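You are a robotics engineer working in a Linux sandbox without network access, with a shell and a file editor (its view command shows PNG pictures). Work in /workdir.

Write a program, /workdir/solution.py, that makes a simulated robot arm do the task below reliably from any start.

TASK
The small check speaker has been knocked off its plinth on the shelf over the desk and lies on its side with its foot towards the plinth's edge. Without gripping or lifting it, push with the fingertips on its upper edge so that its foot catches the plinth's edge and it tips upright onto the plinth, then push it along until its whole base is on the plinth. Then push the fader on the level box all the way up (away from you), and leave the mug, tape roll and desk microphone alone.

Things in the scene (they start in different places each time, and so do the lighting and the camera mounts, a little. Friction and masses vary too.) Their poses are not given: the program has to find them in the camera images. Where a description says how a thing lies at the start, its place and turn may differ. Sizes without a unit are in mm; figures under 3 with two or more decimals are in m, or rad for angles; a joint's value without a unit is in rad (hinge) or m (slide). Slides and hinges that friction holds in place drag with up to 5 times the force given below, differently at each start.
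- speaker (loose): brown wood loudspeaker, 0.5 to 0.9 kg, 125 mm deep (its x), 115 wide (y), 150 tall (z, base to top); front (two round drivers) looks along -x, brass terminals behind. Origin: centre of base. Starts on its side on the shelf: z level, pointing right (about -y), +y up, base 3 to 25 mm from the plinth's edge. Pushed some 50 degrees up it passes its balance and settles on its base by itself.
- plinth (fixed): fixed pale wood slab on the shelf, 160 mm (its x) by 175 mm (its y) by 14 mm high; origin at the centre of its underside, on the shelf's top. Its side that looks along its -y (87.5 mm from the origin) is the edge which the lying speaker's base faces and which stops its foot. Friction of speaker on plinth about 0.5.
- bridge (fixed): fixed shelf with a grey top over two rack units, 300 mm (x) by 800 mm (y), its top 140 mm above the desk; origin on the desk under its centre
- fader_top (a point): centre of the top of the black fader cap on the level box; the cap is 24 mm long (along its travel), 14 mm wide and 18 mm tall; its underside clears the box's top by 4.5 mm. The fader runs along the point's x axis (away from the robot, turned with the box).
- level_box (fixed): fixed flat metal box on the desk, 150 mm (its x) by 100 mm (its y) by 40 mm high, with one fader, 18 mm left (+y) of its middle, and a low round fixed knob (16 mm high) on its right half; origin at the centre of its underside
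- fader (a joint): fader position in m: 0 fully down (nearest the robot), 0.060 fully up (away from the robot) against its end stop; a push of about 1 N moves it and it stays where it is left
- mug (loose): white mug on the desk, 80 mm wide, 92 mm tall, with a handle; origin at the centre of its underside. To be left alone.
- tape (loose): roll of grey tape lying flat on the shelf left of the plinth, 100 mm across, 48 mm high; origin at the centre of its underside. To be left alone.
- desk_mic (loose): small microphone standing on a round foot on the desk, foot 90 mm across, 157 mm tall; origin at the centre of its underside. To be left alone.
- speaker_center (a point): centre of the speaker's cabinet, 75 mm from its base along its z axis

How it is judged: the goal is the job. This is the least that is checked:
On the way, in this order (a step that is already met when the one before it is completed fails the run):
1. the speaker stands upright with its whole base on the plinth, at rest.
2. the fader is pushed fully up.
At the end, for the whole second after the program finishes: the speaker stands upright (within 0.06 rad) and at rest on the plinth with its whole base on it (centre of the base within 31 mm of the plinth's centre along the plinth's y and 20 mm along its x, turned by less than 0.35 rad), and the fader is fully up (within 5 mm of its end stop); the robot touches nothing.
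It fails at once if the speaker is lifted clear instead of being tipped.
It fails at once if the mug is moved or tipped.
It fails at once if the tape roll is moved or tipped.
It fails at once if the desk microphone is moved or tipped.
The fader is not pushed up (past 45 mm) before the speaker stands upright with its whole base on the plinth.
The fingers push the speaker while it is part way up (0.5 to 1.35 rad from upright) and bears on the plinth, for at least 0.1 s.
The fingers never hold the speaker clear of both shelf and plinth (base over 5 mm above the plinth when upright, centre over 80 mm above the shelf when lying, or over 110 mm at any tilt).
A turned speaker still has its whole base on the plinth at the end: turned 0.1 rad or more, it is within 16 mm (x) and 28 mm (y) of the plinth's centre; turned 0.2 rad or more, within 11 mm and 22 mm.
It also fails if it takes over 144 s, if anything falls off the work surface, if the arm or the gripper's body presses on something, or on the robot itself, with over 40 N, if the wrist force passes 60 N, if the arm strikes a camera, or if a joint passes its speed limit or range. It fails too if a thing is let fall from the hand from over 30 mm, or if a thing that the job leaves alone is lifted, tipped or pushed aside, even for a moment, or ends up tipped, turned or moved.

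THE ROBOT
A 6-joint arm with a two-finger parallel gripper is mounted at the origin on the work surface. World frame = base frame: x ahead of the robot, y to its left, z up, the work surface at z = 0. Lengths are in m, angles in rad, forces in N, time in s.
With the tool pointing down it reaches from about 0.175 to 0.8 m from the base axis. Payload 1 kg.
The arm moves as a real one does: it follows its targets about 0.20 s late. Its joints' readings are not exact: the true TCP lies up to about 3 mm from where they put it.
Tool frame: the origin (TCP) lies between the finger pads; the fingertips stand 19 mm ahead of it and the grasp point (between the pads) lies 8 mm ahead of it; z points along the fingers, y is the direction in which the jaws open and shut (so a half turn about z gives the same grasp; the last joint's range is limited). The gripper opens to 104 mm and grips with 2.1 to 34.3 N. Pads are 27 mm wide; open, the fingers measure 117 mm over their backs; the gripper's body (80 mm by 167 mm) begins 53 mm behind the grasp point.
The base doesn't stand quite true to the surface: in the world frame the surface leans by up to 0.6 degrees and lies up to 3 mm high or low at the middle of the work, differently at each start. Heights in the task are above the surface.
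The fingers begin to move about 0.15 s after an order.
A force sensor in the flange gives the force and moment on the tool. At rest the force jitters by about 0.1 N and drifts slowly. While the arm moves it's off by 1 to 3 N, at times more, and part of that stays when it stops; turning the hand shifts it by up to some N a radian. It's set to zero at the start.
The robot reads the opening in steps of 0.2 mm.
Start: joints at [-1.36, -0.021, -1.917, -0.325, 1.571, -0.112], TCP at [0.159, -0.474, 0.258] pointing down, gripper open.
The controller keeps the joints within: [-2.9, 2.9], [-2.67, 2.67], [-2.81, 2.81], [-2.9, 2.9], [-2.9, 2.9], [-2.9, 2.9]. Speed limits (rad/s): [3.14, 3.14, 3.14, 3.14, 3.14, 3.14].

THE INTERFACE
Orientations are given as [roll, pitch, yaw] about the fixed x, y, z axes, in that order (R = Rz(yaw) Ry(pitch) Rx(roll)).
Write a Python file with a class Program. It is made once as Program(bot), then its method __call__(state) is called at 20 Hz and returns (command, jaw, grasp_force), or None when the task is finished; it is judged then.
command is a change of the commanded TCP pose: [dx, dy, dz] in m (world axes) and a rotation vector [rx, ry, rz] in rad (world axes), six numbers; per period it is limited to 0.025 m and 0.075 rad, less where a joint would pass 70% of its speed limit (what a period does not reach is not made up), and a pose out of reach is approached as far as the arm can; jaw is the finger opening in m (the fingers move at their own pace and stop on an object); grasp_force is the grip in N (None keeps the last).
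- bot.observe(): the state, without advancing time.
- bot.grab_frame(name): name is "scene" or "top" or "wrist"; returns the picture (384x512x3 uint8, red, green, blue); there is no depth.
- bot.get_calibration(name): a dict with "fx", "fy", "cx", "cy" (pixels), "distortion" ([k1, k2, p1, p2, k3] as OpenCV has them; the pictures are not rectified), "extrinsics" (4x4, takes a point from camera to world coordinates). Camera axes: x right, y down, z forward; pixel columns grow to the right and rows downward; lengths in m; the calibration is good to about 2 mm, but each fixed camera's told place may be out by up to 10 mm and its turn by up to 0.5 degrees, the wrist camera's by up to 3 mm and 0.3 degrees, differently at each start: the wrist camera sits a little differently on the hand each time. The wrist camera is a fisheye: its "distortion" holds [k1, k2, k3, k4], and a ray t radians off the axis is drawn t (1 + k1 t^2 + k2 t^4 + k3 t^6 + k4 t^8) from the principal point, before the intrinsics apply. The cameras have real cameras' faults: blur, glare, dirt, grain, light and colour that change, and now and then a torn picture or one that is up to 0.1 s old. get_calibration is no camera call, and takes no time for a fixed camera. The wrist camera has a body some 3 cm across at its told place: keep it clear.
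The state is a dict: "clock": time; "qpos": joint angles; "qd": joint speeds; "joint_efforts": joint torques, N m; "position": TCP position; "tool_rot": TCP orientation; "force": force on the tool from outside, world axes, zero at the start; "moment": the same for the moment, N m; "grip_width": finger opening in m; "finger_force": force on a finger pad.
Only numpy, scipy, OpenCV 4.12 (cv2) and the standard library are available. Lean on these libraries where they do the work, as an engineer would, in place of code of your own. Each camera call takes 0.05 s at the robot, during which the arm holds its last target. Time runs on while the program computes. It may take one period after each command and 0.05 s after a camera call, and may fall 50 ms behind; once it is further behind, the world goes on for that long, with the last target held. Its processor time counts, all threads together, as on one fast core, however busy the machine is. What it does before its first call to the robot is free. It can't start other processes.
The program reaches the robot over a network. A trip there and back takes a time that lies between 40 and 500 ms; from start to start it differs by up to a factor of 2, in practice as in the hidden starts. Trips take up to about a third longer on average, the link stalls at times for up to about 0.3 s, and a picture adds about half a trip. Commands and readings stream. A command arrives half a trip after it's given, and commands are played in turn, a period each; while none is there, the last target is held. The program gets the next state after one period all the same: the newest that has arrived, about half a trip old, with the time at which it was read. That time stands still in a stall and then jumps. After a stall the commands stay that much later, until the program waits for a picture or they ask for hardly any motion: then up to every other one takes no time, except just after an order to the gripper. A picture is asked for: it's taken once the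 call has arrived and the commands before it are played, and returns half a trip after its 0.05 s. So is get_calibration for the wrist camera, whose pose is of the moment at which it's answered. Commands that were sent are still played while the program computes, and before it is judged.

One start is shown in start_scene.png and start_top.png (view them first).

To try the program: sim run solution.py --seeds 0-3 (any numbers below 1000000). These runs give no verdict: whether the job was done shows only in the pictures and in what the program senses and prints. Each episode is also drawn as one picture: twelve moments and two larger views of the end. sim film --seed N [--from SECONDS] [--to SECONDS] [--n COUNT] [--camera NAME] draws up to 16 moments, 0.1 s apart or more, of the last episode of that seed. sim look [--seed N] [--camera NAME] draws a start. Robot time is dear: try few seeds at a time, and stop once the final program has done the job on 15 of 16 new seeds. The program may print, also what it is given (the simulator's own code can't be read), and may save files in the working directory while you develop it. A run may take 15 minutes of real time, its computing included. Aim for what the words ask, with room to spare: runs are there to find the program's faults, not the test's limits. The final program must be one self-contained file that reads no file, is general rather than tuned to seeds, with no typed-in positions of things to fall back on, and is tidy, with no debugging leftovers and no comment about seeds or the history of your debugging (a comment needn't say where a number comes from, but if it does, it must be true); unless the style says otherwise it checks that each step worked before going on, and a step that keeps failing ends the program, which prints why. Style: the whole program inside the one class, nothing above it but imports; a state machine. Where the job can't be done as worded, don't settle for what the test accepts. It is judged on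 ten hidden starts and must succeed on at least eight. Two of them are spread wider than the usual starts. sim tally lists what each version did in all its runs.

View /workdir/start_scene.png

View /workdir/start_top.png

```bash
cd /workdir; ls -la; sim --help; sim run --help; sim look --help; sim film --help; nproc; python3 -c "import matplotlib; print(matplotlib.__version__)"; python3 --version
```

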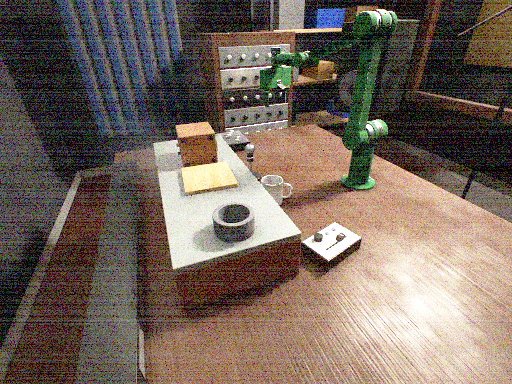

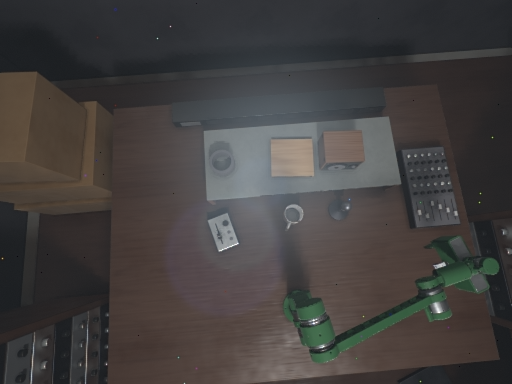

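```text
total 696
drwxr-xr-x  3 agent agent   4096 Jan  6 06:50 .
drwxr-xr-x 23 root  root    4096 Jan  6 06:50 ..
drwxr-xr-x  2 agent agent   4096 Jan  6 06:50 pics
-rw-r--r--  1 agent agent 513253 Jan  1  1970 start_scene.png
-rw-r--r--  1 agent agent 180414 Jan  1  1970 start_top.png
usage: sim [-h] {run,look,film,tally} ...

positional arguments:
  {run,look,film,tally}

options:
  -h, --help            show this help message and exit
usage: sim run [-h] [--seeds SEEDS] [--film] program

positional arguments:
  program

options:
  -h, --help     show this help message and exit
  --seeds SEEDS
  --film
usage: sim look [-h] [--seed SEED] [--camera CAMERA]

options:
  -h, --help       show this help message and exit
  --seed SEED
  --camera CAMERA
usage: sim film [-h] [--seed SEED] [--from START] [--to STOP] [--n N]
                [--camera CAMERA]

options:
  -h, --help       show this help message and exit
  --seed SEED
  --from START
  --to STOP
  --n N
  --camera CAMERA
4
Python 3.13.15
Traceback (most recent call last):
  File "<string>", line 1, in <module>
    import matplotlib; print(matplotlib.__version__)
    ^^^^^^^^^^^^^^^^^
ModuleNotFoundError: No module named 'matplotlib'
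```

```bash
cd /workdir; mkdir -p d; cat > p0.py <<'E'
import numpy as np, cv2, pickle, time, os
class Program:
    def __init__(s,bot):
        s.bot=bot
        st=bot.observe(); print(st)
        D={'st':st}
        for n in ['scene','top','wrist']:
            D[n+'_c']=bot.get_calibration(n); print(n,D[n+'_c'])
            D[n]=[bot.grab_frame(n) for i in range(3)]
            print(bot.observe()['clock'])
        k=len([f for f in os.listdir('d') if f.startswith('a')])
        pickle.dump(D,open('d/a%d.pkl'%(time.time()*1000%1e8),'wb'))
    def __call__(s,st): return None
E
time sim run p0.py --seeds 0-3; ls d pics
```

```text
seed 0: ran (7.59 s)
  peaks (forces smoothed over 0.04 s; joint_speed as a share of its limit): {'wrist_N': 0.28, 'joint_speed': 0.0}
  printed:
    {'clock': 0.0, 'qpos': array([-1.357715  , -0.01916978, -1.92031447, -0.32011025,  1.57201065,
           -0.11184688]), 'qd': array([ 0.00131173, -0.00209808,  0.00055112, -0.01030276, -0.00253984,
           -0.00045953]), 'joint_efforts': array([ 1.71768605e-02, -8.31178056e+00,  9.13854870e+00, -1.86135533e+00,
           -8.84559239e-03,  1.73162235e-02]), 'position': array([ 0.15937735, -0.47181552,  0.25410165]), 'tool_rot': array([-3.13924317,  0.01003861, -1.24586254]), 'force': array([0., 0., 0.]), 'moment': array([-3.52908467e-05, -4.96553488e-04,  3.00370369e-04]), 'finger_force': 0.0, 'grip_width': 0.103806}
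    scene {'fx': 269.36888888888893, 'fy': 269.36888888888893, 'cx': 255.5, 'cy': 191.5, 'distortion': array([ 0.003 , -0.0001,  0.    ,  0.    ,  0.    ]), 'extrinsics': array([[-0.95049841,  0.15904312, -0.26694206,  0.70366164],
           [ 0.31047524,  0.52084468, -0.79518925,  0.78796487],
           [ 0.01256597, -0.83870502, -0.54444099,  0.58253174],
           [ 0.        ,  0.        ,  0.        ,  1.        ]])}
    1.75
    top {'fx': 281.73333333333335, 'fy': 281.73333333333335, 'cx': 262.73733333333337, 'cy': 185.8093333333333, 'distortion': array([0., 0., 0., 0., 0.]), 'extrinsics': array([[-0.02768344, -0.97627429,  0.21476065,  0.25376259],
           [-0.99958395,  0.02877626,  0.00196314,  0.10708898],
           [-0.00809657, -0.21461695, -0.97666474,  1.25399314],
           [ 0.        ,  0.        ,  0.        ,  1.        ]])}
    3.7
    wrist {'fx': 335.44000000000005, 'fy': 335.20000000000005, 'cx': 255.5, 'cy': 191.5, 'distortion': array([-0.012,  0.   ,  0.   ,  0.   ]), 'extrinsics': array([[-0.94740803, -0.30880025, -0.08402634,  0.2046041 ],
           [-0.32001742,  0.91198718,  0.25664808, -0.52932705],
           [-0.00262205,  0.27004035, -0.96284544,  0.38105211],
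           [ 0.        ,  0.        ,  0.        ,  1.        ]])}
    6.0917
seed 1: ran (5.57 s)
  peaks (forces smoothed over 0.04 s; joint_speed as a share of its limit): {'wrist_N': 0.01, 'joint_speed': 0.0}
  printed:
    {'clock': 0.0, 'qpos': array([-1.36191481, -0.02055904, -1.92028215, -0.32021368,  1.56908493,
           -0.11197128]), 'qd': array([-4.16663400e-04,  4.46482707e-05, -2.70514280e-03, -2.10559248e-04,
            2.43948316e-03,  2.24762847e-03]), 'joint_efforts': array([  0.13009487, -10.47144142,   9.14951986,  -1.85161865,
             0.0617422 ,   0.04037569]), 'position': array([ 0.15685246, -0.47255959,  0.25482187]), 'tool_rot': array([ 3.14086557,  0.00884976, -1.24993929]), 'force': array([0., 0., 0.]), 'moment': array([0.00575534, 0.00383667, 0.00216867]), 'finger_force': 0.0, 'grip_width': 0.103806}
    scene {'fx': 269.36888888888893, 'fy': 269.36888888888893, 'cx': 255.5, 'cy': 191.5, 'distortion': array([ 0.003 , -0.0001,  0.    ,  0.    ,  0.    ]), 'extrinsics': array([[-0.9455248 ,  0.15964553, -0.28371845,  0.71248735],
           [ 0.32527914,  0.49883584, -0.80334071,  0.77124223],
           [ 0.01327917, -0.85186625, -0.52359102,  0.53166003],
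           [ 0.        ,  0.        ,  0.        ,  1.        ]])}
    1.1917
    top {'fx': 281.73333333333335, 'fy': 281.73333333333335, 'cx': 262.73733333333337, 'cy': 185.8093333333333, 'distortion': array([0., 0., 0., 0., 0.]), 'extrinsics': array([[-0.03926715, -0.97585368,  0.21486669,  0.24161426],
           [-0.99916298,  0.04081314,  0.00276157,  0.12684749],
           [-0.01146427, -0.2145784 , -0.97663948,  1.27119428],
           [ 0.        ,  0.        ,  0.        ,  1.        ]])}
    2.5333
    wrist {'fx': 335.44000000000005, 'fy': 335.20000000000005, 'cx': 255.5, 'cy': 191.5, 'distortion': array([-0.012,  0.   ,  0.   ,  0.   ]), 'extrinsics': array([[-9.48696977e-01, -3.04420241e-01, -8.54538618e-02,
             2.02166749e-01],
           [-3.16186419e-01,  9.13768159e-01,  2.55056662e-01,
            -5.29971676e-01],
           [ 4.40607439e-04,  2.68990834e-01, -9.63142636e-01,
             3.81756512e-01],
           [ 0.00000000e+00,  0.00000000e+00,  0.00000000e+00,
             1.00000000e+00]])}
    4.1417
seed 2: ran (8.38 s)
  peaks (forces smoothed over 0.04 s; joint_speed as a share of its limit): {'wrist_N': 0.01, 'joint_speed': 0.0}
  printed:
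    {'clock': 0.0, 'qpos': array([-1.35770677, -0.02055989, -1.9202801 , -0.32020733,  1.5724237 ,
           -0.11183963]), 'qd': array([-0.00082693, -0.0014659 ,  0.00216393,  0.0009616 ,  0.00123233,
           -0.00229215]), 'joint_efforts': array([-3.81076803e-03, -1.04560893e+01,  9.14081315e+00, -1.86144563e+00,
           -1.30441137e-02, -3.11299539e-02]), 'position': array([ 0.15944907, -0.47176287,  0.25482229]), 'tool_rot': array([-3.1390026 ,  0.00848047, -1.24586325]), 'force': array([0., 0., 0.]), 'moment': array([-8.83509571e-05,  8.36124767e-04,  6.30516211e-04]), 'finger_force': 0.0, 'grip_width': 0.103806}
    scene {'fx': 269.36888888888893, 'fy': 269.36888888888893, 'cx': 255.5, 'cy': 191.5, 'distortion': array([ 0.003 , -0.0001,  0.    ,  0.    ,  0.    ]), 'extrinsics': array([[-0.9454961 ,  0.18963209, -0.26472022,  0.72059612],
           [ 0.32487925,  0.49403679, -0.8064621 ,  0.79669011],
           [-0.02214957, -0.84850888, -0.52871739,  0.56248288],
           [ 0.        ,  0.        ,  0.        ,  1.        ]])}
    1.9917
    top {'fx': 281.73333333333335, 'fy': 281.73333333333335, 'cx': 262.73733333333337, 'cy': 185.8093333333333, 'distortion': array([0., 0., 0., 0., 0.]), 'extrinsics': array([[-0.10099215, -0.96985405,  0.22177402,  0.24377983],
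           [-0.99487122,  0.09971385, -0.01698261,  0.13232317],
           [-0.00564329, -0.22235169, -0.97495019,  1.27807581],
           [ 0.        ,  0.        ,  0.        ,  1.        ]])}
    4.2167
    wrist {'fx': 335.44000000000005, 'fy': 335.20000000000005, 'cx': 255.5, 'cy': 191.5, 'distortion': array([-0.012,  0.   ,  0.   ,  0.   ]), 'extrinsics': array([[-0.94740591, -0.30899184, -0.08334312,  0.20457749],
           [-0.3200215 ,  0.91233821,  0.2553923 , -0.52908107],
           [-0.00287702,  0.26863177, -0.96323865,  0.38186505],
           [ 0.        ,  0.        ,  0.        ,  1.        ]])}
    6.8667
seed 3: ran (5.89 s)
  peaks (forces smoothed over 0.04 s; joint_speed as a share of its limit): {'wrist_N': 0.01, 'joint_speed': 0.0}
  printed:
    {'clock': 0.0, 'qpos': array([-1.35766789, -0.02056036, -1.9202776 , -0.32016594,  1.57254178,
           -0.11179267]), 'qd': array([-0.00117799,  0.00088855,  0.00034254,  0.00143591, -0.000639  ,
           -0.00141139]), 'joint_efforts': array([-1.13916109e-01, -1.05795593e+01,  9.11221079e+00, -1.81330719e+00,
           -1.05751685e-02, -6.26491611e-03]), 'position': array([ 0.15948748, -0.47174512,  0.25481724]), 'tool_rot': array([-3.13888137,  0.0085056 , -1.24587132]), 'force': array([0., 0., 0.]), 'moment': array([-0.00453086,  0.00070966,  0.00345399]), 'finger_force': 0.0, 'grip_width': 0.103806}
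    scene {'fx': 269.36888888888893, 'fy': 269.36888888888893, 'cx': 255.5, 'cy': 191.5, 'distortion': array([ 0.003 , -0.0001,  0.    ,  0.    ,  0.    ]), 'extrinsics': array([[-0.94694218,  0.18421257, -0.2633747 ,  0.71655027],
           [ 0.32099136,  0.50053438, -0.80400863,  0.78442719],
           [-0.0162804 , -0.84589069, -0.53310777,  0.56138071],
           [ 0.        ,  0.        ,  0.        ,  1.        ]])}
    1.2667
    top {'fx': 281.73333333333335, 'fy': 281.73333333333335, 'cx': 262.73733333333337, 'cy': 185.8093333333333, 'distortion': array([0., 0., 0., 0., 0.]), 'extrinsics': array([[ 0.02321206, -0.97985181,  0.19837243,  0.24592149],
           [-0.99971056, -0.02149496,  0.01080527,  0.12096924],
           [-0.00632355, -0.19856583, -0.98006715,  1.27435581],
           [ 0.        ,  0.        ,  0.        ,  1.        ]])}
    2.7
    wrist {'fx': 335.44000000000005, 'fy': 335.20000000000005, 'cx': 255.5, 'cy': 191.5, 'distortion': array([-0.012,  0.   ,  0.   ,  0.   ]), 'extrinsics': array([[-0.94740894, -0.30901065, -0.08323896,  0.20460331],
           [-0.32001145,  0.91232512,  0.25545165, -0.52907282],
           [-0.00299628,  0.26865459, -0.96323192,  0.38186017],
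           [ 0.        ,  0.        ,  0.        ,  1.        ]])}
    4.4417
4 run
d:
a18257390.pkl
a18258107.pkl
a18258853.pkl
a18259546.pkl

pics:

real	0m15.904s
user	0m0.039s
sys	0m0.000s
```

```bash
cd /workdir; cat > v0.py <<'E'
import pickle,glob,cv2,numpy as np
from scipy.spatial.transform import Rotation as R
rows=[];T=[]
for f in sorted(glob.glob('d/a*.pkl')):
    D=pickle.load(open(f,'rb'))
    rows.append(np.hstack([D[n][0] for n in ['scene','top','wrist']]))
    T.append(cv2.resize(D['top'][0][90:280,170:430],None,fx=3.5,fy=3.5,interpolation=cv2.INTER_CUBIC))
    st=D['st'];H=np.eye(4);H[:3,:3]=R.from_euler('xyz',st['tool_rot']).as_matrix();H[:3,3]=st['position']
    print(np.round(np.linalg.inv(H)@D['wrist_c']['extrinsics'],4))
cv2.imwrite('o.png',np.vstack(rows)[...,::-1])
cv2.imwrite('o2.png',np.vstack([np.hstack(T[:2]),np.hstack(T[2:])])[...,::-1])
E
python3 v0.py; ls -R . | head -30
```

View /workdir/o.png

View /workdir/o2.png

```text
[[ 8.000e-04 -9.655e-01 -2.605e-01  6.760e-02]
 [ 1.000e+00  9.000e-04 -0.000e+00 -2.480e-02]
 [ 3.000e-04 -2.605e-01  9.655e-01 -1.276e-01]
 [ 0.000e+00  0.000e+00  0.000e+00  1.000e+00]]
[[ 8.000e-04 -9.655e-01 -2.605e-01  6.760e-02]
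 [ 1.000e+00  9.000e-04 -0.000e+00 -2.480e-02]
 [ 3.000e-04 -2.605e-01  9.655e-01 -1.276e-01]
 [ 0.000e+00  0.000e+00  0.000e+00  1.000e+00]]
[[ 8.000e-04 -9.655e-01 -2.604e-01  6.770e-02]
 [ 1.000e+00  9.000e-04 -0.000e+00 -2.480e-02]
 [ 3.000e-04 -2.604e-01  9.655e-01 -1.276e-01]
 [ 0.000e+00  0.000e+00  0.000e+00  1.000e+00]]
[[ 8.000e-04 -9.655e-01 -2.605e-01  6.760e-02]
 [ 1.000e+00  9.000e-04 -1.000e-04 -2.480e-02]
 [ 3.000e-04 -2.605e-01  9.655e-01 -1.276e-01]
 [ 0.000e+00  0.000e+00  0.000e+00  1.000e+00]]
.:
d
o.png
o2.png
p0.py
pics
start_scene.png
start_top.png
v0.py

./d:
a18257390.pkl
a18258107.pkl
a18258853.pkl
a18259546.pkl

./pics:
```

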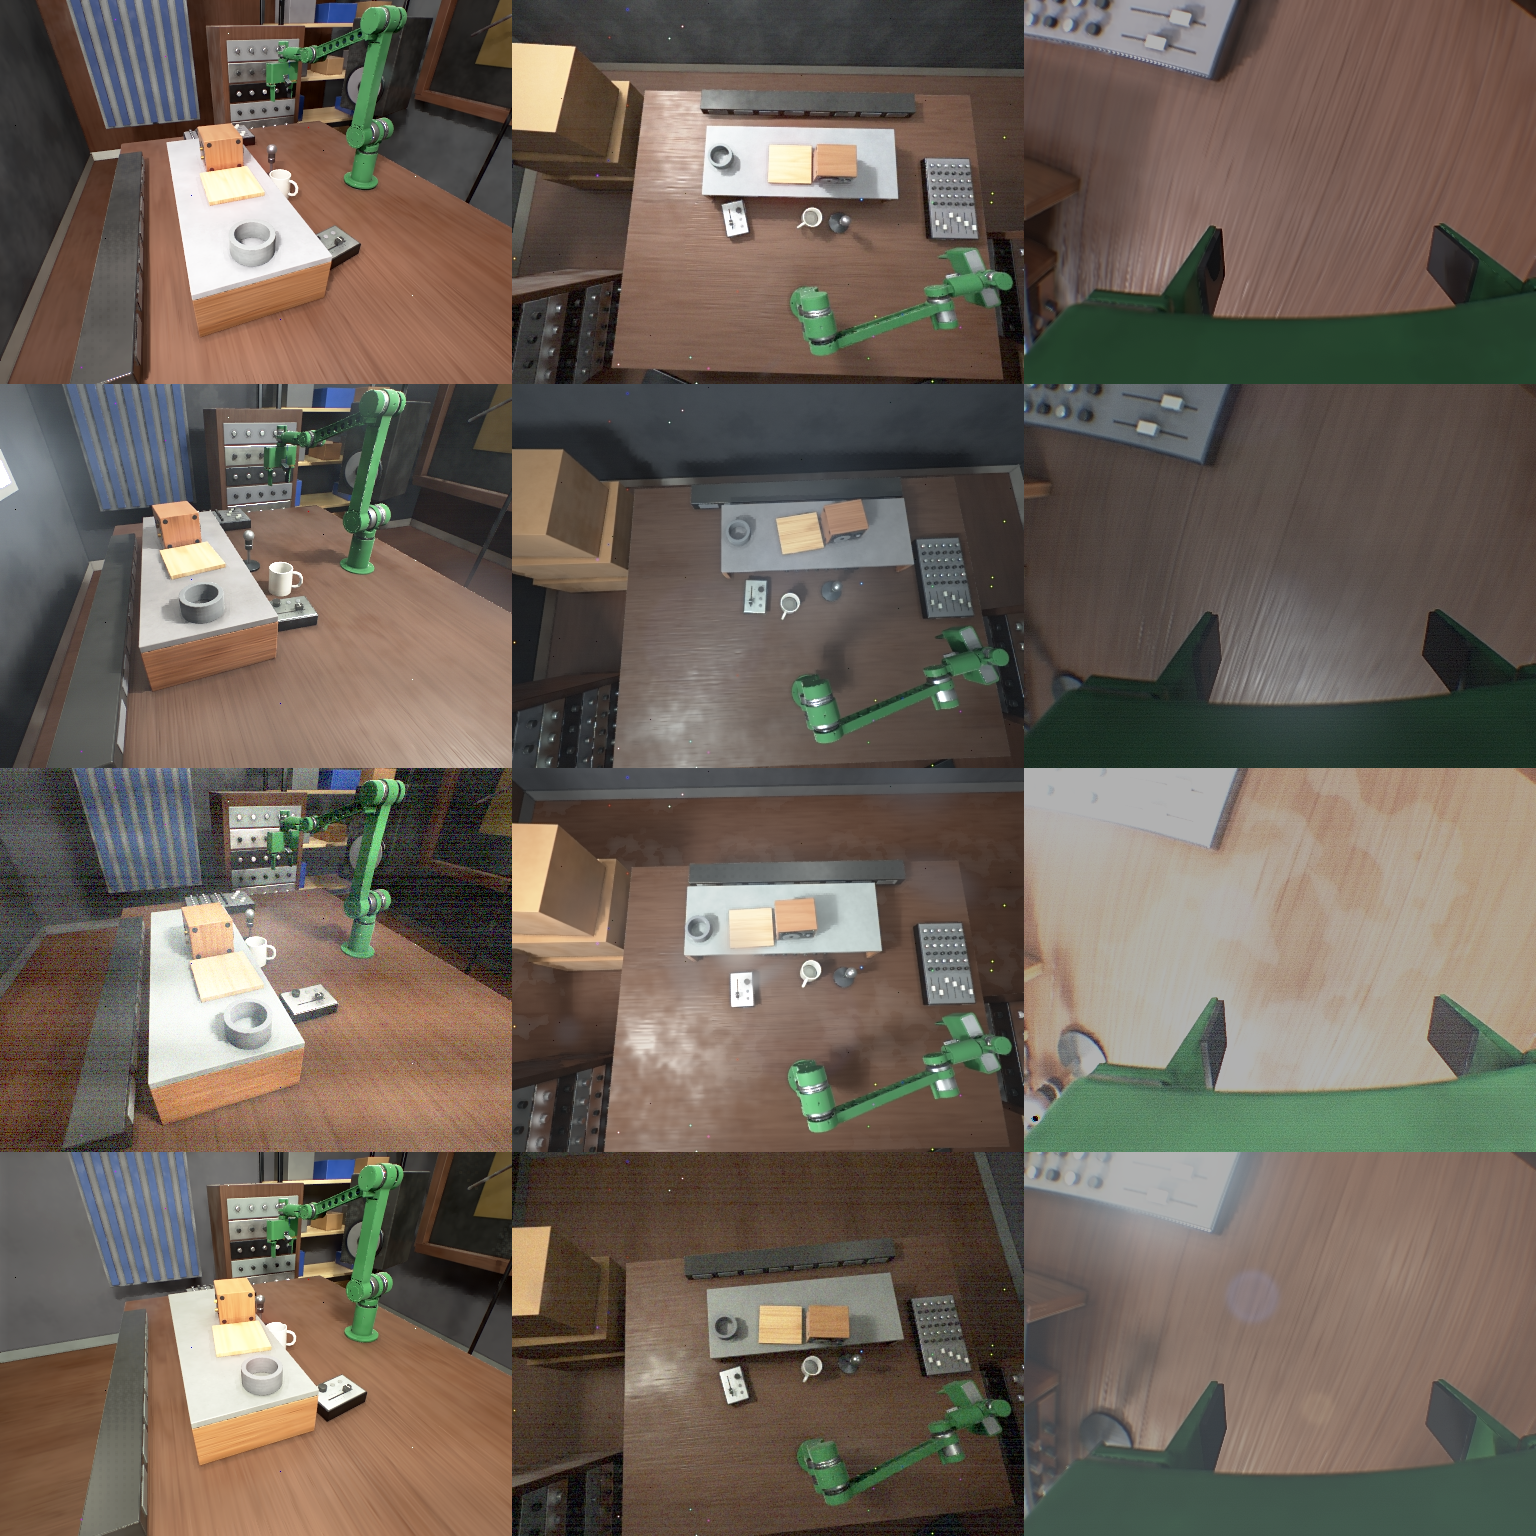

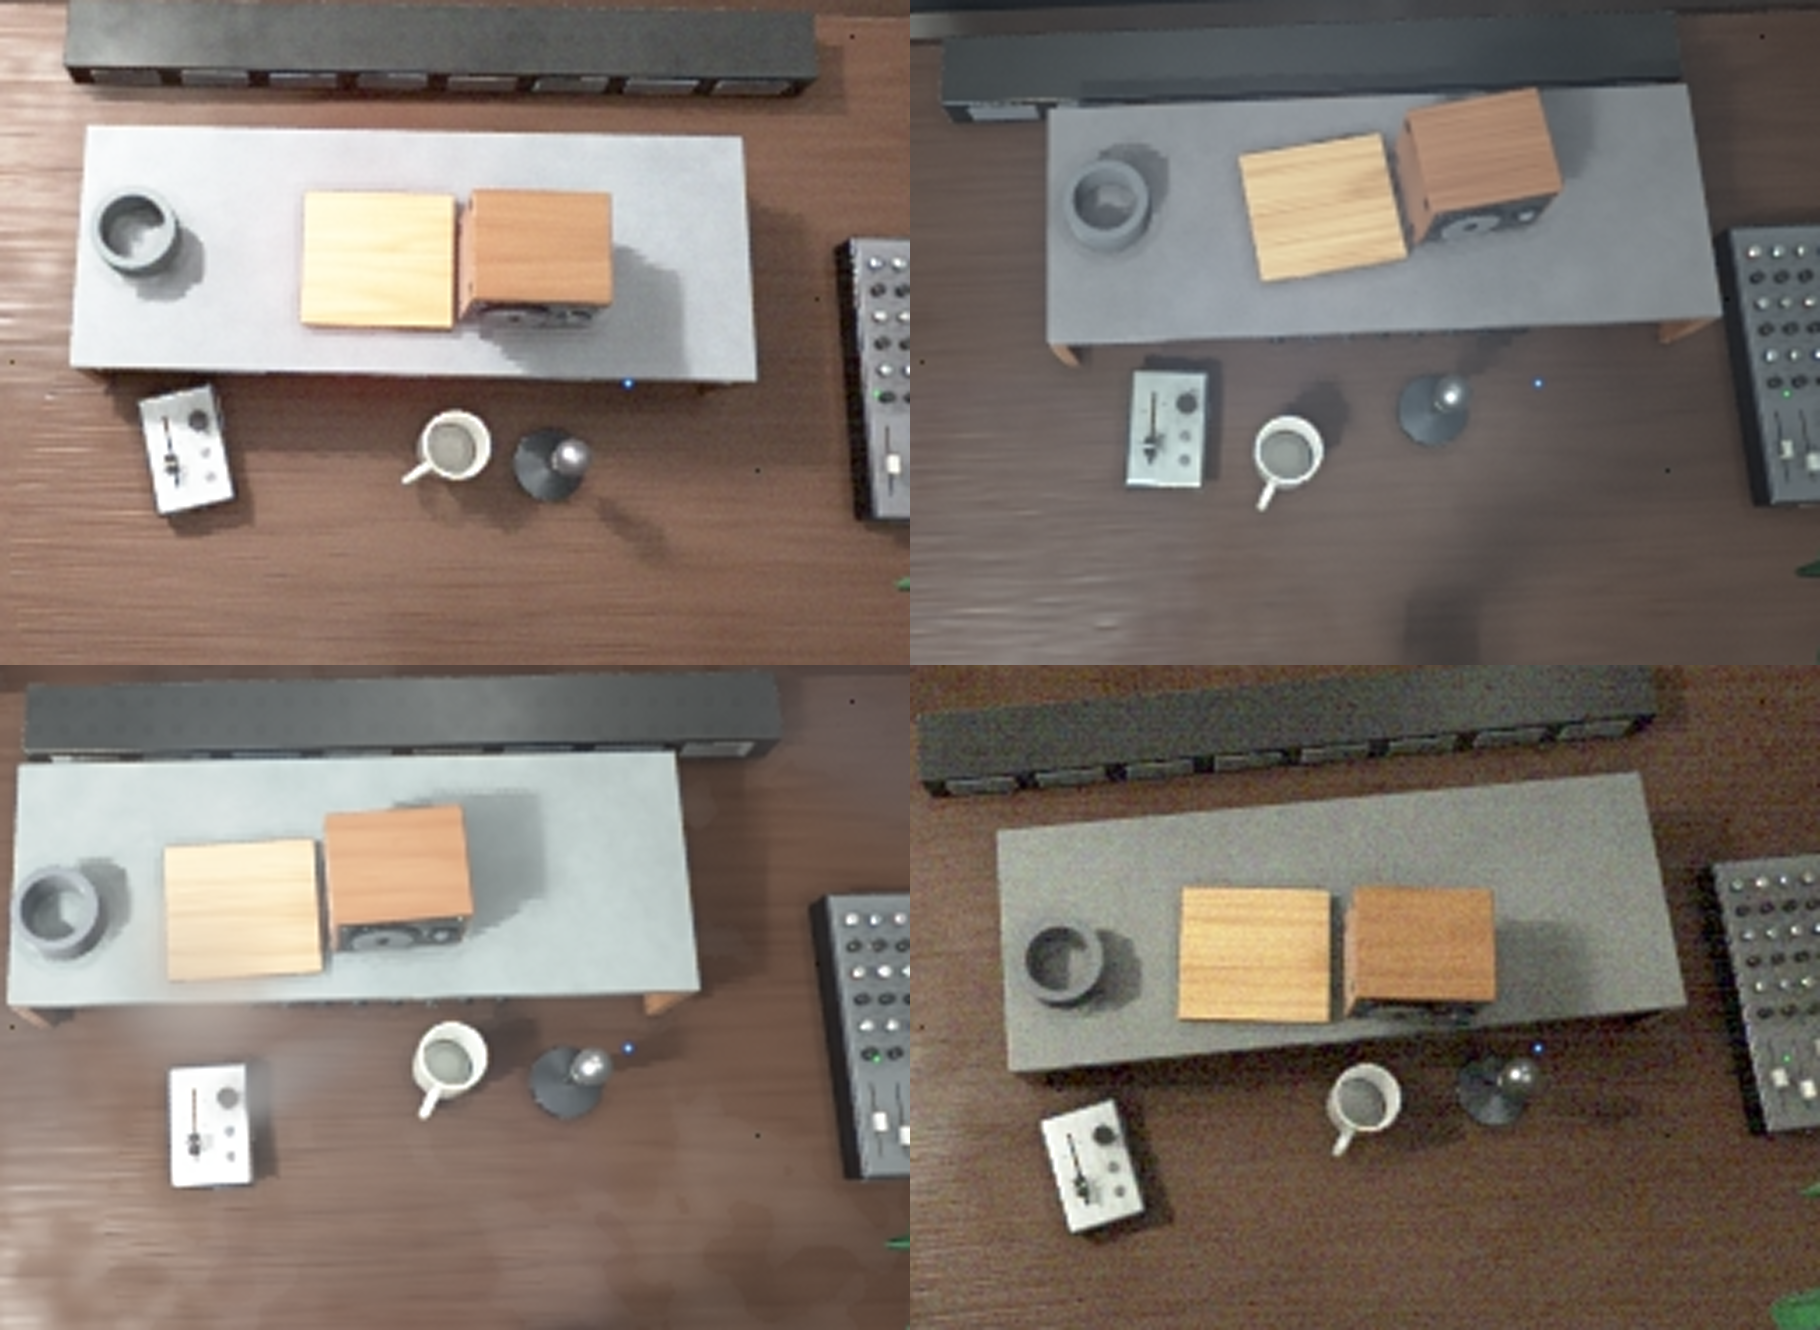

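```bash
cd /workdir; cat > c0.py <<'E'
import pickle,glob,cv2,numpy as np,time
def project(cal,P):
    T=cal['extrinsics'];c=(P.reshape(-1,3)-T[:3,3])@T[:3,:3]
    d=cal['distortion']
    if len(d)==4:
        r=np.hypot(c[:,0],c[:,1])+1e-9;t=np.arctan2(r,c[:,2]);s=t*np.polyval([*d[::-1],1],t*t)/r
    else:
        r2=(c[:,0]**2+c[:,1]**2)/c[:,2]**2; s=(1+d[0]*r2+d[1]*r2**2)/c[:,2]
    return (c[:,:2]*s[:,None]*[cal['fx'],cal['fy']]+[cal['cx'],cal['cy']]).reshape(*P.shape[:-1],2)
def rect(img,cal,c,yaw,half,res):
    a=np.arange(-round(half[0]/res),round(half[0]/res)+1)*res;b=np.arange(-round(half[1]/res),round(half[1]/res)+1)*res
    A,B=np.meshgrid(a,b,indexing='ij');cs,sn=np.cos(yaw),np.sin(yaw)
    P=np.stack([c[0]+cs*A-sn*B,c[1]+sn*A+cs*B,A*0+c[2]],-1)
    return cv2.remap(img,project(cal,P).astype('f4'),None,cv2.INTER_LINEAR,borderMode=cv2.BORDER_REPLICATE),P
def find(img,cal,size,c,span,yaws,res,pol):
    best=(-1e9,)
    n=np.round(np.array(size)/2/res).astype(int);m=np.round(np.array(span)/res).astype(int)
    for yaw in yaws:
        I,P=rect(img,cal,c,yaw,(n+m+2)*res,res)
        S=[]
        for ax in (0,1):
            g=cv2.blur(np.gradient(I,axis=ax),(2*n[1]-1,1) if ax==0 else (1,2*n[0]-1))
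            for sg in(-1,1):
                o=n+2;o[ax]+=sg*n[ax]
                S.append(pol(-sg*g[o[0]:o[0]+2*m[0]+1,o[1]:o[1]+2*m[1]+1]))
        S=np.log(np.maximum(S,0)+0.5).mean(0)
        i,j=np.unravel_index(S.argmax(),S.shape)
        if S[i,j]>best[0]:best=(S[i,j],P[i+n[0]+2,j+n[1]+2],yaw)
    return best
def draw(im,cal,size,c,yaw,k):
    cs,sn=np.cos(yaw),np.sin(yaw)
    P=np.array([[c[0]+cs*a*size[0]/2-sn*b*size[1]/2,c[1]+sn*a*size[0]/2+cs*b*size[1]/2,c[2]] for a,b in[(1,1),(1,-1),(-1,-1),(-1,1)]])
    cv2.polylines(im,[np.int32((project(cal,P)+.5)*k-.5)],True,(0,255,255),1)
if __name__=='__main__':
  T=[]
  for f in sorted(glob.glob('d/a*.pkl')):
    D=pickle.load(open(f,'rb'));cal=D['top_c'];t=time.time()
    rgb=np.median(D['top'],0).astype('f4');lab=cv2.cvtColor(rgb/255,cv2.COLOR_RGB2Lab)
    nrm=lambda g:np.linalg.norm(g,axis=-1)
    sh=find(lab,cal,(.3,.8),(.5,0,.14),(.3,.35),np.arange(-.3,.31,.025),.005,nrm)
    pl=find(lab,cal,(.16,.175),sh[1]+[0,0,.014],(.11,.33),np.arange(-.6,.61,.04),.004,lambda g:g[...,2]+.3*g[...,0])
    u=np.array([-np.sin(pl[2]),np.cos(pl[2]),0])
    sp=find(lab,cal,(.125,.15),pl[1]-u*.177+[0,0,.101],(.05,.03),pl[2]+np.arange(-.3,.31,.03),.002,nrm)
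    bx=find(lab,cal,(.15,.1),(.35,0,.04),(.25,.55),np.arange(-.7,.71,.05),.004,lambda g:g[...,0]-.5*g[...,1])
    print(time.time()-t)
    im=cv2.resize(D['top'][0],None,fx=3,fy=3,interpolation=cv2.INTER_CUBIC)
    for s,r in zip([(.3,.8),(.16,.175),(.125,.15),(.15,.1)],[sh,pl,sp,bx]):print(np.round(r[0],2),np.round(r[1],3),round(r[2],2));draw(im,cal,s,r[1],r[2],3)
    T.append(im[270:840,510:1290])
  cv2.imwrite('o2.png',np.vstack([np.hstack(T[:2]),np.hstack(T[2:])])[...,::-1])
E
python3 c0.py
```

View /workdir/o2.png

```text
0.673886775970459
2.97 [0.585 0.035 0.14 ] 0.0
2.18 [0.569 0.075 0.154] 0.0
1.8 [ 0.557 -0.094  0.255] 0.0
3.01 [0.35  0.306 0.04 ] 0.25
0.379974365234375
2.56 [ 0.64  -0.045  0.14 ] 0.0
2.37 [0.644 0.02  0.154] 0.12
1.65 [ 0.664 -0.148  0.255] 0.15
2.59 [0.4  0.22 0.04] -0.1
0.4417388439178467
2.87 [0.65  0.075 0.14 ] 0.0
1.96 [0.609 0.205 0.154] 0.04
2.11 [0.622 0.031 0.255] 0.07
2.69 [0.37  0.256 0.04 ] 0.0
0.4067516326904297
2.73 [ 0.595 -0.015  0.14 ] 0.0
2.54 [0.555 0.087 0.154] -0.12
1.84 [ 0.521 -0.092  0.255] -0.12
2.95 [0.336 0.311 0.04 ] 0.2
```

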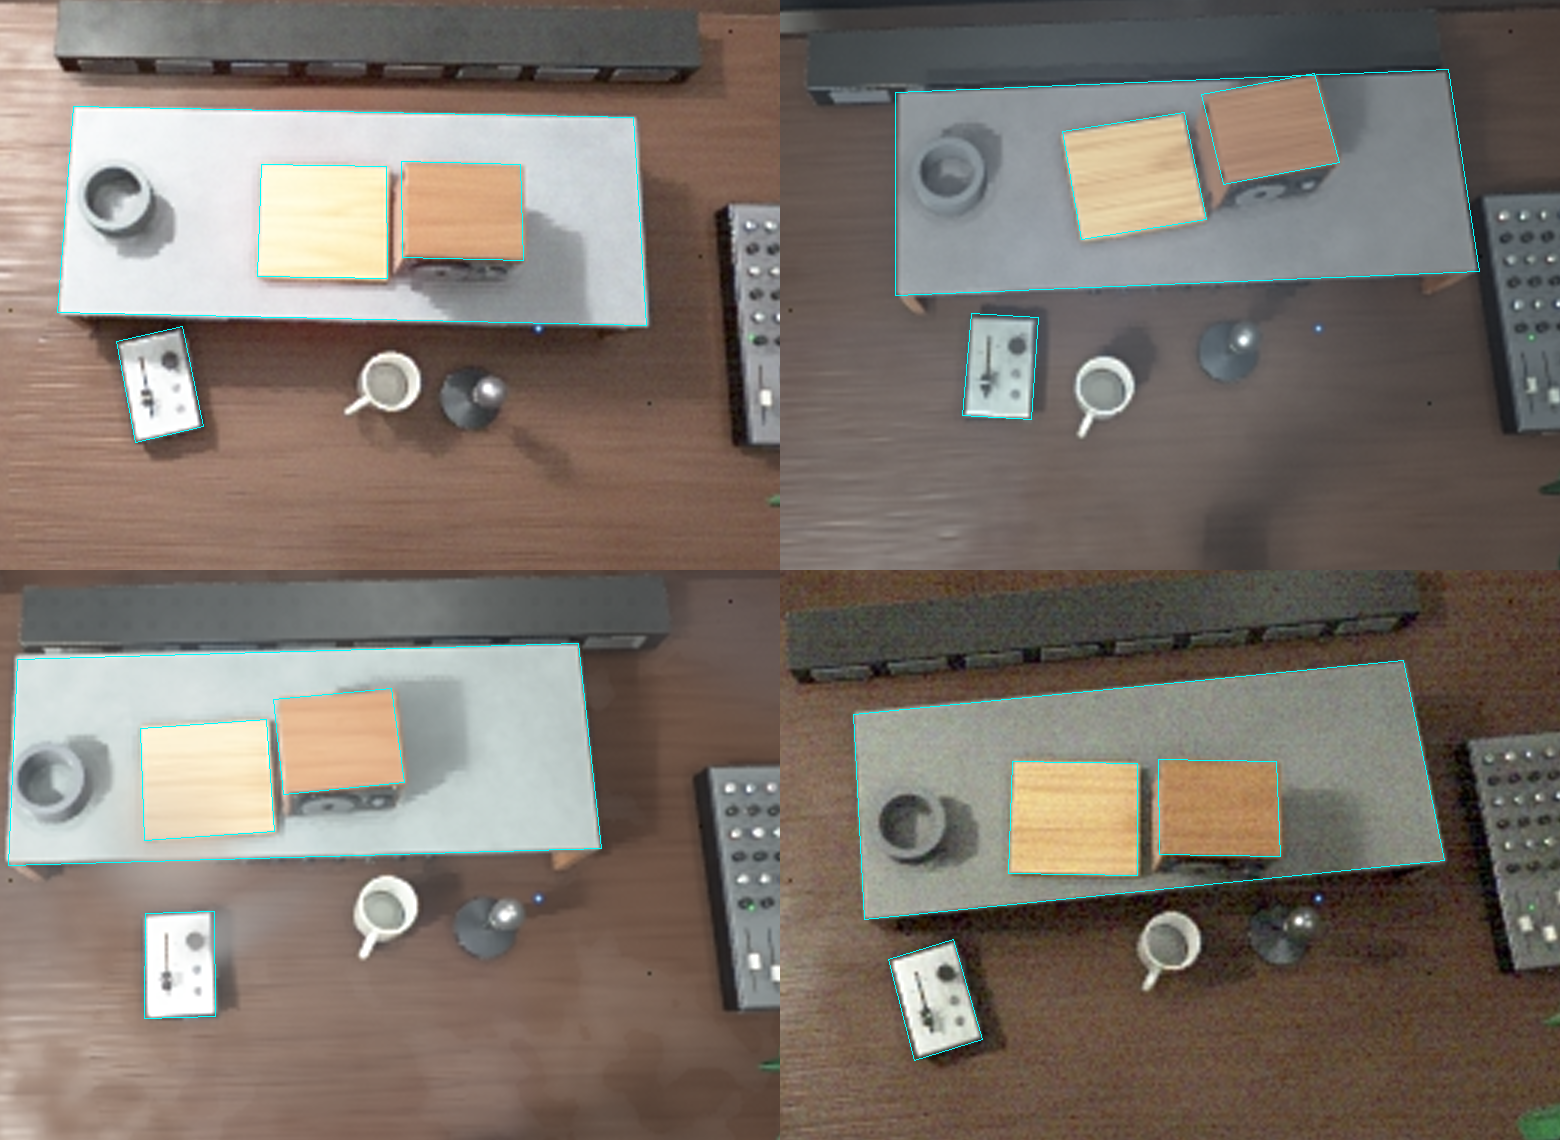

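```bash
cd /workdir; cat > p1.py <<'E'
import numpy as np, cv2, pickle, time, os
from scipy.spatial.transform import Rotation as Rot
E
sed -n '2,/^def draw/p' c0.py | head -n -1 >> p1.py
cat >> p1.py <<'E'
class Program:
    def __init__(s,bot):
        s.bot=bot; s.st=bot.observe(); s.p=s.st['position'].copy(); s.R=Rot.from_euler('xyz',s.st['tool_rot'])
        s.jaw=.104; s.D={'log':[]}; s.g=s.run()
    def __call__(s,st):
        s.st=st; s.D['log'].append((st,s.p.copy()))
        c=next(s.g,None)
        if c is None:
            pickle.dump(s.D,open('d/b%d.pkl'%(time.time()*1000%1e8),'wb')); return None
        return c,s.jaw,10.
    def move(s,p,R,v=.25,w=.8):
        d=p-s.p; r=(R*s.R.inv()).as_rotvec()
        n=int(max(np.linalg.norm(d)/v,np.linalg.norm(r)/w,.3)*1.57*20)
        for k in np.diff(.5-.5*np.cos(np.linspace(0,np.pi,n+1))):
            s.p=s.p+d*k
            yield np.r_[d*k,r*k]
        s.R=R
        for i in range(20): yield np.zeros(6)
        print('err',np.round((s.st['position']-p)*1e3,1),np.round((Rot.from_euler('xyz',s.st['tool_rot'])*R.inv()).as_rotvec(),3),np.round(s.st['qpos'],2),np.round(s.st['force'],1),s.st['clock'])
    def hand(s,yaw,tilt=0): return Rot.from_euler('z',yaw)*Rot.from_euler('y',tilt)*Rot.from_euler('x',np.pi)
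    def shot(s,k):
        s.D[k]=([s.bot.grab_frame('wrist') for i in range(2)],s.bot.get_calibration('wrist'),s.bot.observe())
    def run(s):
        cal=s.bot.get_calibration('top');fr=[s.bot.grab_frame('top') for i in range(3)]
        s.D['top']=fr;s.D['top_c']=cal
        lab=cv2.cvtColor(np.median(fr,0).astype('f4')/255,cv2.COLOR_RGB2Lab)
        nrm=lambda g:np.linalg.norm(g,axis=-1)
        sh=find(lab,cal,(.3,.8),(.5,0,.14),(.3,.35),np.arange(-.3,.31,.025),.005,nrm)
        pl=find(lab,cal,(.16,.175),sh[1]+[0,0,.014],(.11,.33),np.arange(-.6,.61,.04),.004,lambda g:g[...,2]+.3*g[...,0])
        u=np.array([-np.sin(pl[2]),np.cos(pl[2]),0])
        sp=find(lab,cal,(.125,.15),pl[1]-u*.177+[0,0,.101],(.05,.03),pl[2]+np.arange(-.3,.31,.03),.002,nrm)
        bx=find(lab,cal,(.15,.1),(.35,0,.04),(.25,.55),np.arange(-.7,.71,.05),.004,lambda g:g[...,0]-.5*g[...,1])
        print(sh,pl,sp,bx,sep='\n');s.D['coarse']=(sh,pl,sp,bx)
        yield from s.move(s.p+[0,0,.13],s.R)
        for k,o,h in(('sp',sp,.27),('pl',pl,.33),('bx',bx,.37)):
            R=s.hand(0)
            yield from s.move(o[1]+[0,0,h]-R.apply([.0676,-.0248,-.1276]),R)
            s.shot(k)
        s.jaw=.006
        R=s.hand(bx[2],-.25)
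        yield from s.move(bx[1]+[-.04,0,.25]-R.apply([.0676,-.0248,-.1276])*[0,1,1]-[.03,0,-.05],R)
        s.shot('bx2')
E
time sim run p1.py --seeds 1-2,4-5; ls d pics
```

```text
seed 1: ran (20.45 s, 0.53 s of it while the program computed)
  peaks (forces smoothed over 0.04 s; joint_speed as a share of its limit): {'wrist_N': 0.87, 'joint_speed': 0.47}
  printed:
    (np.float32(2.5536718), array([ 0.64 , -0.045,  0.14 ]), np.float64(2.7755575615628914e-16))
    (np.float32(2.3591745), array([0.64425212, 0.0199763 , 0.154     ]), np.float64(0.12000000000000066))
    (np.float32(1.6374537), array([ 0.66424568, -0.14784066,  0.255     ]), np.float64(0.15000000000000036))
    (np.float32(2.575102), array([0.4002228, 0.2200856, 0.04     ]), np.float64(-0.09999999999999942))
    err [ 1.7 -1.5  2.8] [-0.008 -0.003  0.002] [-1.36 -0.07 -1.6   0.04  1.57 -0.11] [-0.1  0.5 -0.4] 3.5167
    err [ 1.6 -2.2  2.7] [ 0.001 -0.009  0.001] [-0.38  0.28 -1.18  0.1   1.57 -0.38] [1.8 7.3 0.9] 7.8167
    err [ 1.8 -1.8  2.7] [ 0.001 -0.009  0.001] [-0.11  0.15 -1.46 -0.04  1.57 -0.11] [2.8 7.4 0.3] 11.0333
    err [ 1.9 -1.9  2.7] [-0.    -0.009  0.002] [ 0.38 -0.4  -2.14 -0.18  1.57  0.38] [2.5 7.3 0.4] 15.175
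    err [ 1.8 -1.5  2.9] [-0.    -0.009  0.002] [ 0.46 -0.35 -2.48 -0.78  1.44  0.54] [0.9 7.7 1.9] 17.8417
seed 2: ran (24.29 s, 0.51 s of it while the program computed)
  peaks (forces smoothed over 0.04 s; joint_speed as a share of its limit): {'wrist_N': 0.89, 'joint_speed': 0.41}
  printed:
    (np.float32(2.6942658), array([ 0.595, -0.015,  0.14 ]), np.float64(2.7755575615628914e-16))
    (np.float32(2.5257375), array([0.55486632, 0.08653466, 0.154     ]), np.float64(-0.11999999999999955))
    (np.float32(1.7986599), array([ 0.52128471, -0.09172715,  0.255     ]), np.float64(-0.11999999999999983))
    (np.float32(2.9160697), array([0.33585304, 0.31139663, 0.04      ]), np.float64(0.20000000000000084))
    err [-0.8 -2.2  2.4] [-0.009 -0.    -0.002] [-1.36 -0.07 -1.6   0.04  1.57 -0.11] [ 0.3 -0.3 -0.2] 4.3083
    err [-0.9 -2.6  2.7] [-0.003 -0.009 -0.002] [-0.38 -0.17 -1.66  0.07  1.57 -0.37] [-0.5  2.6  0.1] 8.1583
    err [-0.9 -2.7  2.7] [-0.003 -0.009 -0.003] [ 0.01 -0.11 -1.72 -0.05  1.57  0.01] [-0.5  2.   0.1] 12.275
    err [-0.7 -2.6  2.9] [-0.002 -0.009 -0.002] [ 0.68 -0.38 -2.13 -0.18  1.56  0.68] [-0.2  2.4  0.1] 17.2167
    err [-0.8 -2.3  3. ] [-0.    -0.008 -0.002] [ 0.73 -0.36 -2.48 -0.77  1.44  0.51] [-1.4  2.7  0.7] 20.8083
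seed 4: ran (25.32 s, 0.36 s of it while the program computed)
  peaks (forces smoothed over 0.04 s; joint_speed as a share of its limit): {'wrist_N': 0.98, 'joint_speed': 0.25}
  printed:
    (np.float32(2.8722167), array([0.595, 0.105, 0.14 ]), np.float64(2.7755575615628914e-16))
    (np.float32(2.3673139), array([0.55479122, 0.20611011, 0.154     ]), np.float64(0.08000000000000063))
    (np.float32(2.1405213), array([0.56670343, 0.04551966, 0.255     ]), np.float64(0.1400000000000003))
    (np.float32(2.892679), array([0.33229599, 0.36591607, 0.04      ]), np.float64(0.6000000000000012))
    err [ 1.4 -0.5  0.9] [-0.005 -0.003  0.002] [-1.36 -0.07 -1.6   0.04  1.57 -0.11] [-0.  -0.1 -0.2] 4.175
    err [ 1.5 -0.6  1.6] [ 0.001 -0.007  0.002] [-0.07 -0.07 -1.57  0.06  1.57 -0.07] [ 5.3 -2.5 -0. ] 8.9333
    err [ 1.6 -0.8  1.8] [ 0.001 -0.007  0.002] [ 0.25 -0.02 -1.63 -0.05  1.57  0.25] [ 5.6 -2.   0.2] 12.8833
    err [ 2.  -1.   1.6] [-0.001 -0.009  0.002] [ 0.78 -0.25 -2.04 -0.23  1.56  0.78] [ 6.2 -1.8  0.5] 17.6083
    err [ 1.4 -0.3  1.8] [ 0.005 -0.005  0.003] [ 0.78 -0.24 -2.42 -0.87  1.53  0.17] [ 7.3 -0.1  1.3] 21.8
seed 5: ran (24.69 s, 0.41 s of it while the program computed)
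  peaks (forces smoothed over 0.04 s; joint_speed as a share of its limit): {'wrist_N': 1.12, 'joint_speed': 0.39}
  printed:
    (np.float32(2.7553976), array([ 0.635, -0.05 ,  0.14 ]), np.float64(2.7755575615628914e-16))
    (np.float32(2.4112995), array([ 0.60446521, -0.01274914,  0.154     ]), np.float64(-0.03999999999999948))
    (np.float32(1.6600497), array([ 0.58515676, -0.19512288,  0.255     ]), np.float64(-0.03999999999999976))
    (np.float32(2.2611263), array([0.37802805, 0.40760573, 0.04      ]), np.float64(0.2500000000000009))
    err [-0.7 -2.3  2.9] [-0.009 -0.001 -0.002] [-1.36 -0.07 -1.6   0.04  1.57 -0.11] [ 0.2 -0.7 -0.4] 4.0917
    err [-0.9 -2.5  3.5] [-0.002 -0.01  -0.002] [-0.51  0.1  -1.39  0.07  1.57 -0.5 ] [-2.9 -4.2 -0.1] 7.8417
    err [-0.8 -2.7  3.5] [-0.002 -0.01  -0.003] [-0.18  0.03 -1.58 -0.05  1.57 -0.18] [-2.8 -4.4  0.2] 11.8167
    err [-0.7 -2.5  3.5] [-0.002 -0.01  -0.002] [ 0.78 -0.07 -1.89 -0.25  1.56  0.78] [-2.9 -4.1 -0. ] 17.6917
    err [-0.6 -2.2  4. ] [ 0.001 -0.01  -0.002] [ 0.82 -0.03 -2.22 -0.84  1.43  0.56] [-3.4 -5.3 -0.5] 21.3
seed 1 drawn, picture: /workdir/pics/film_8_1.png
seed 2 drawn, picture: /workdir/pics/film_8_2.png
seed 4 drawn, picture: /workdir/pics/film_8_4.png
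seed 5 drawn, picture: /workdir/pics/film_8_5.png
4 run
d:
a18257390.pkl
a18258107.pkl
a18258853.pkl
a18259546.pkl
b18482332.pkl
b18484664.pkl
b18484763.pkl
b18485634.pkl

pics:
film_8_1.png
film_8_2.png
film_8_4.png
film_8_5.png

real	0m29.202s
user	0m0.053s
sys	0m0.000s
```

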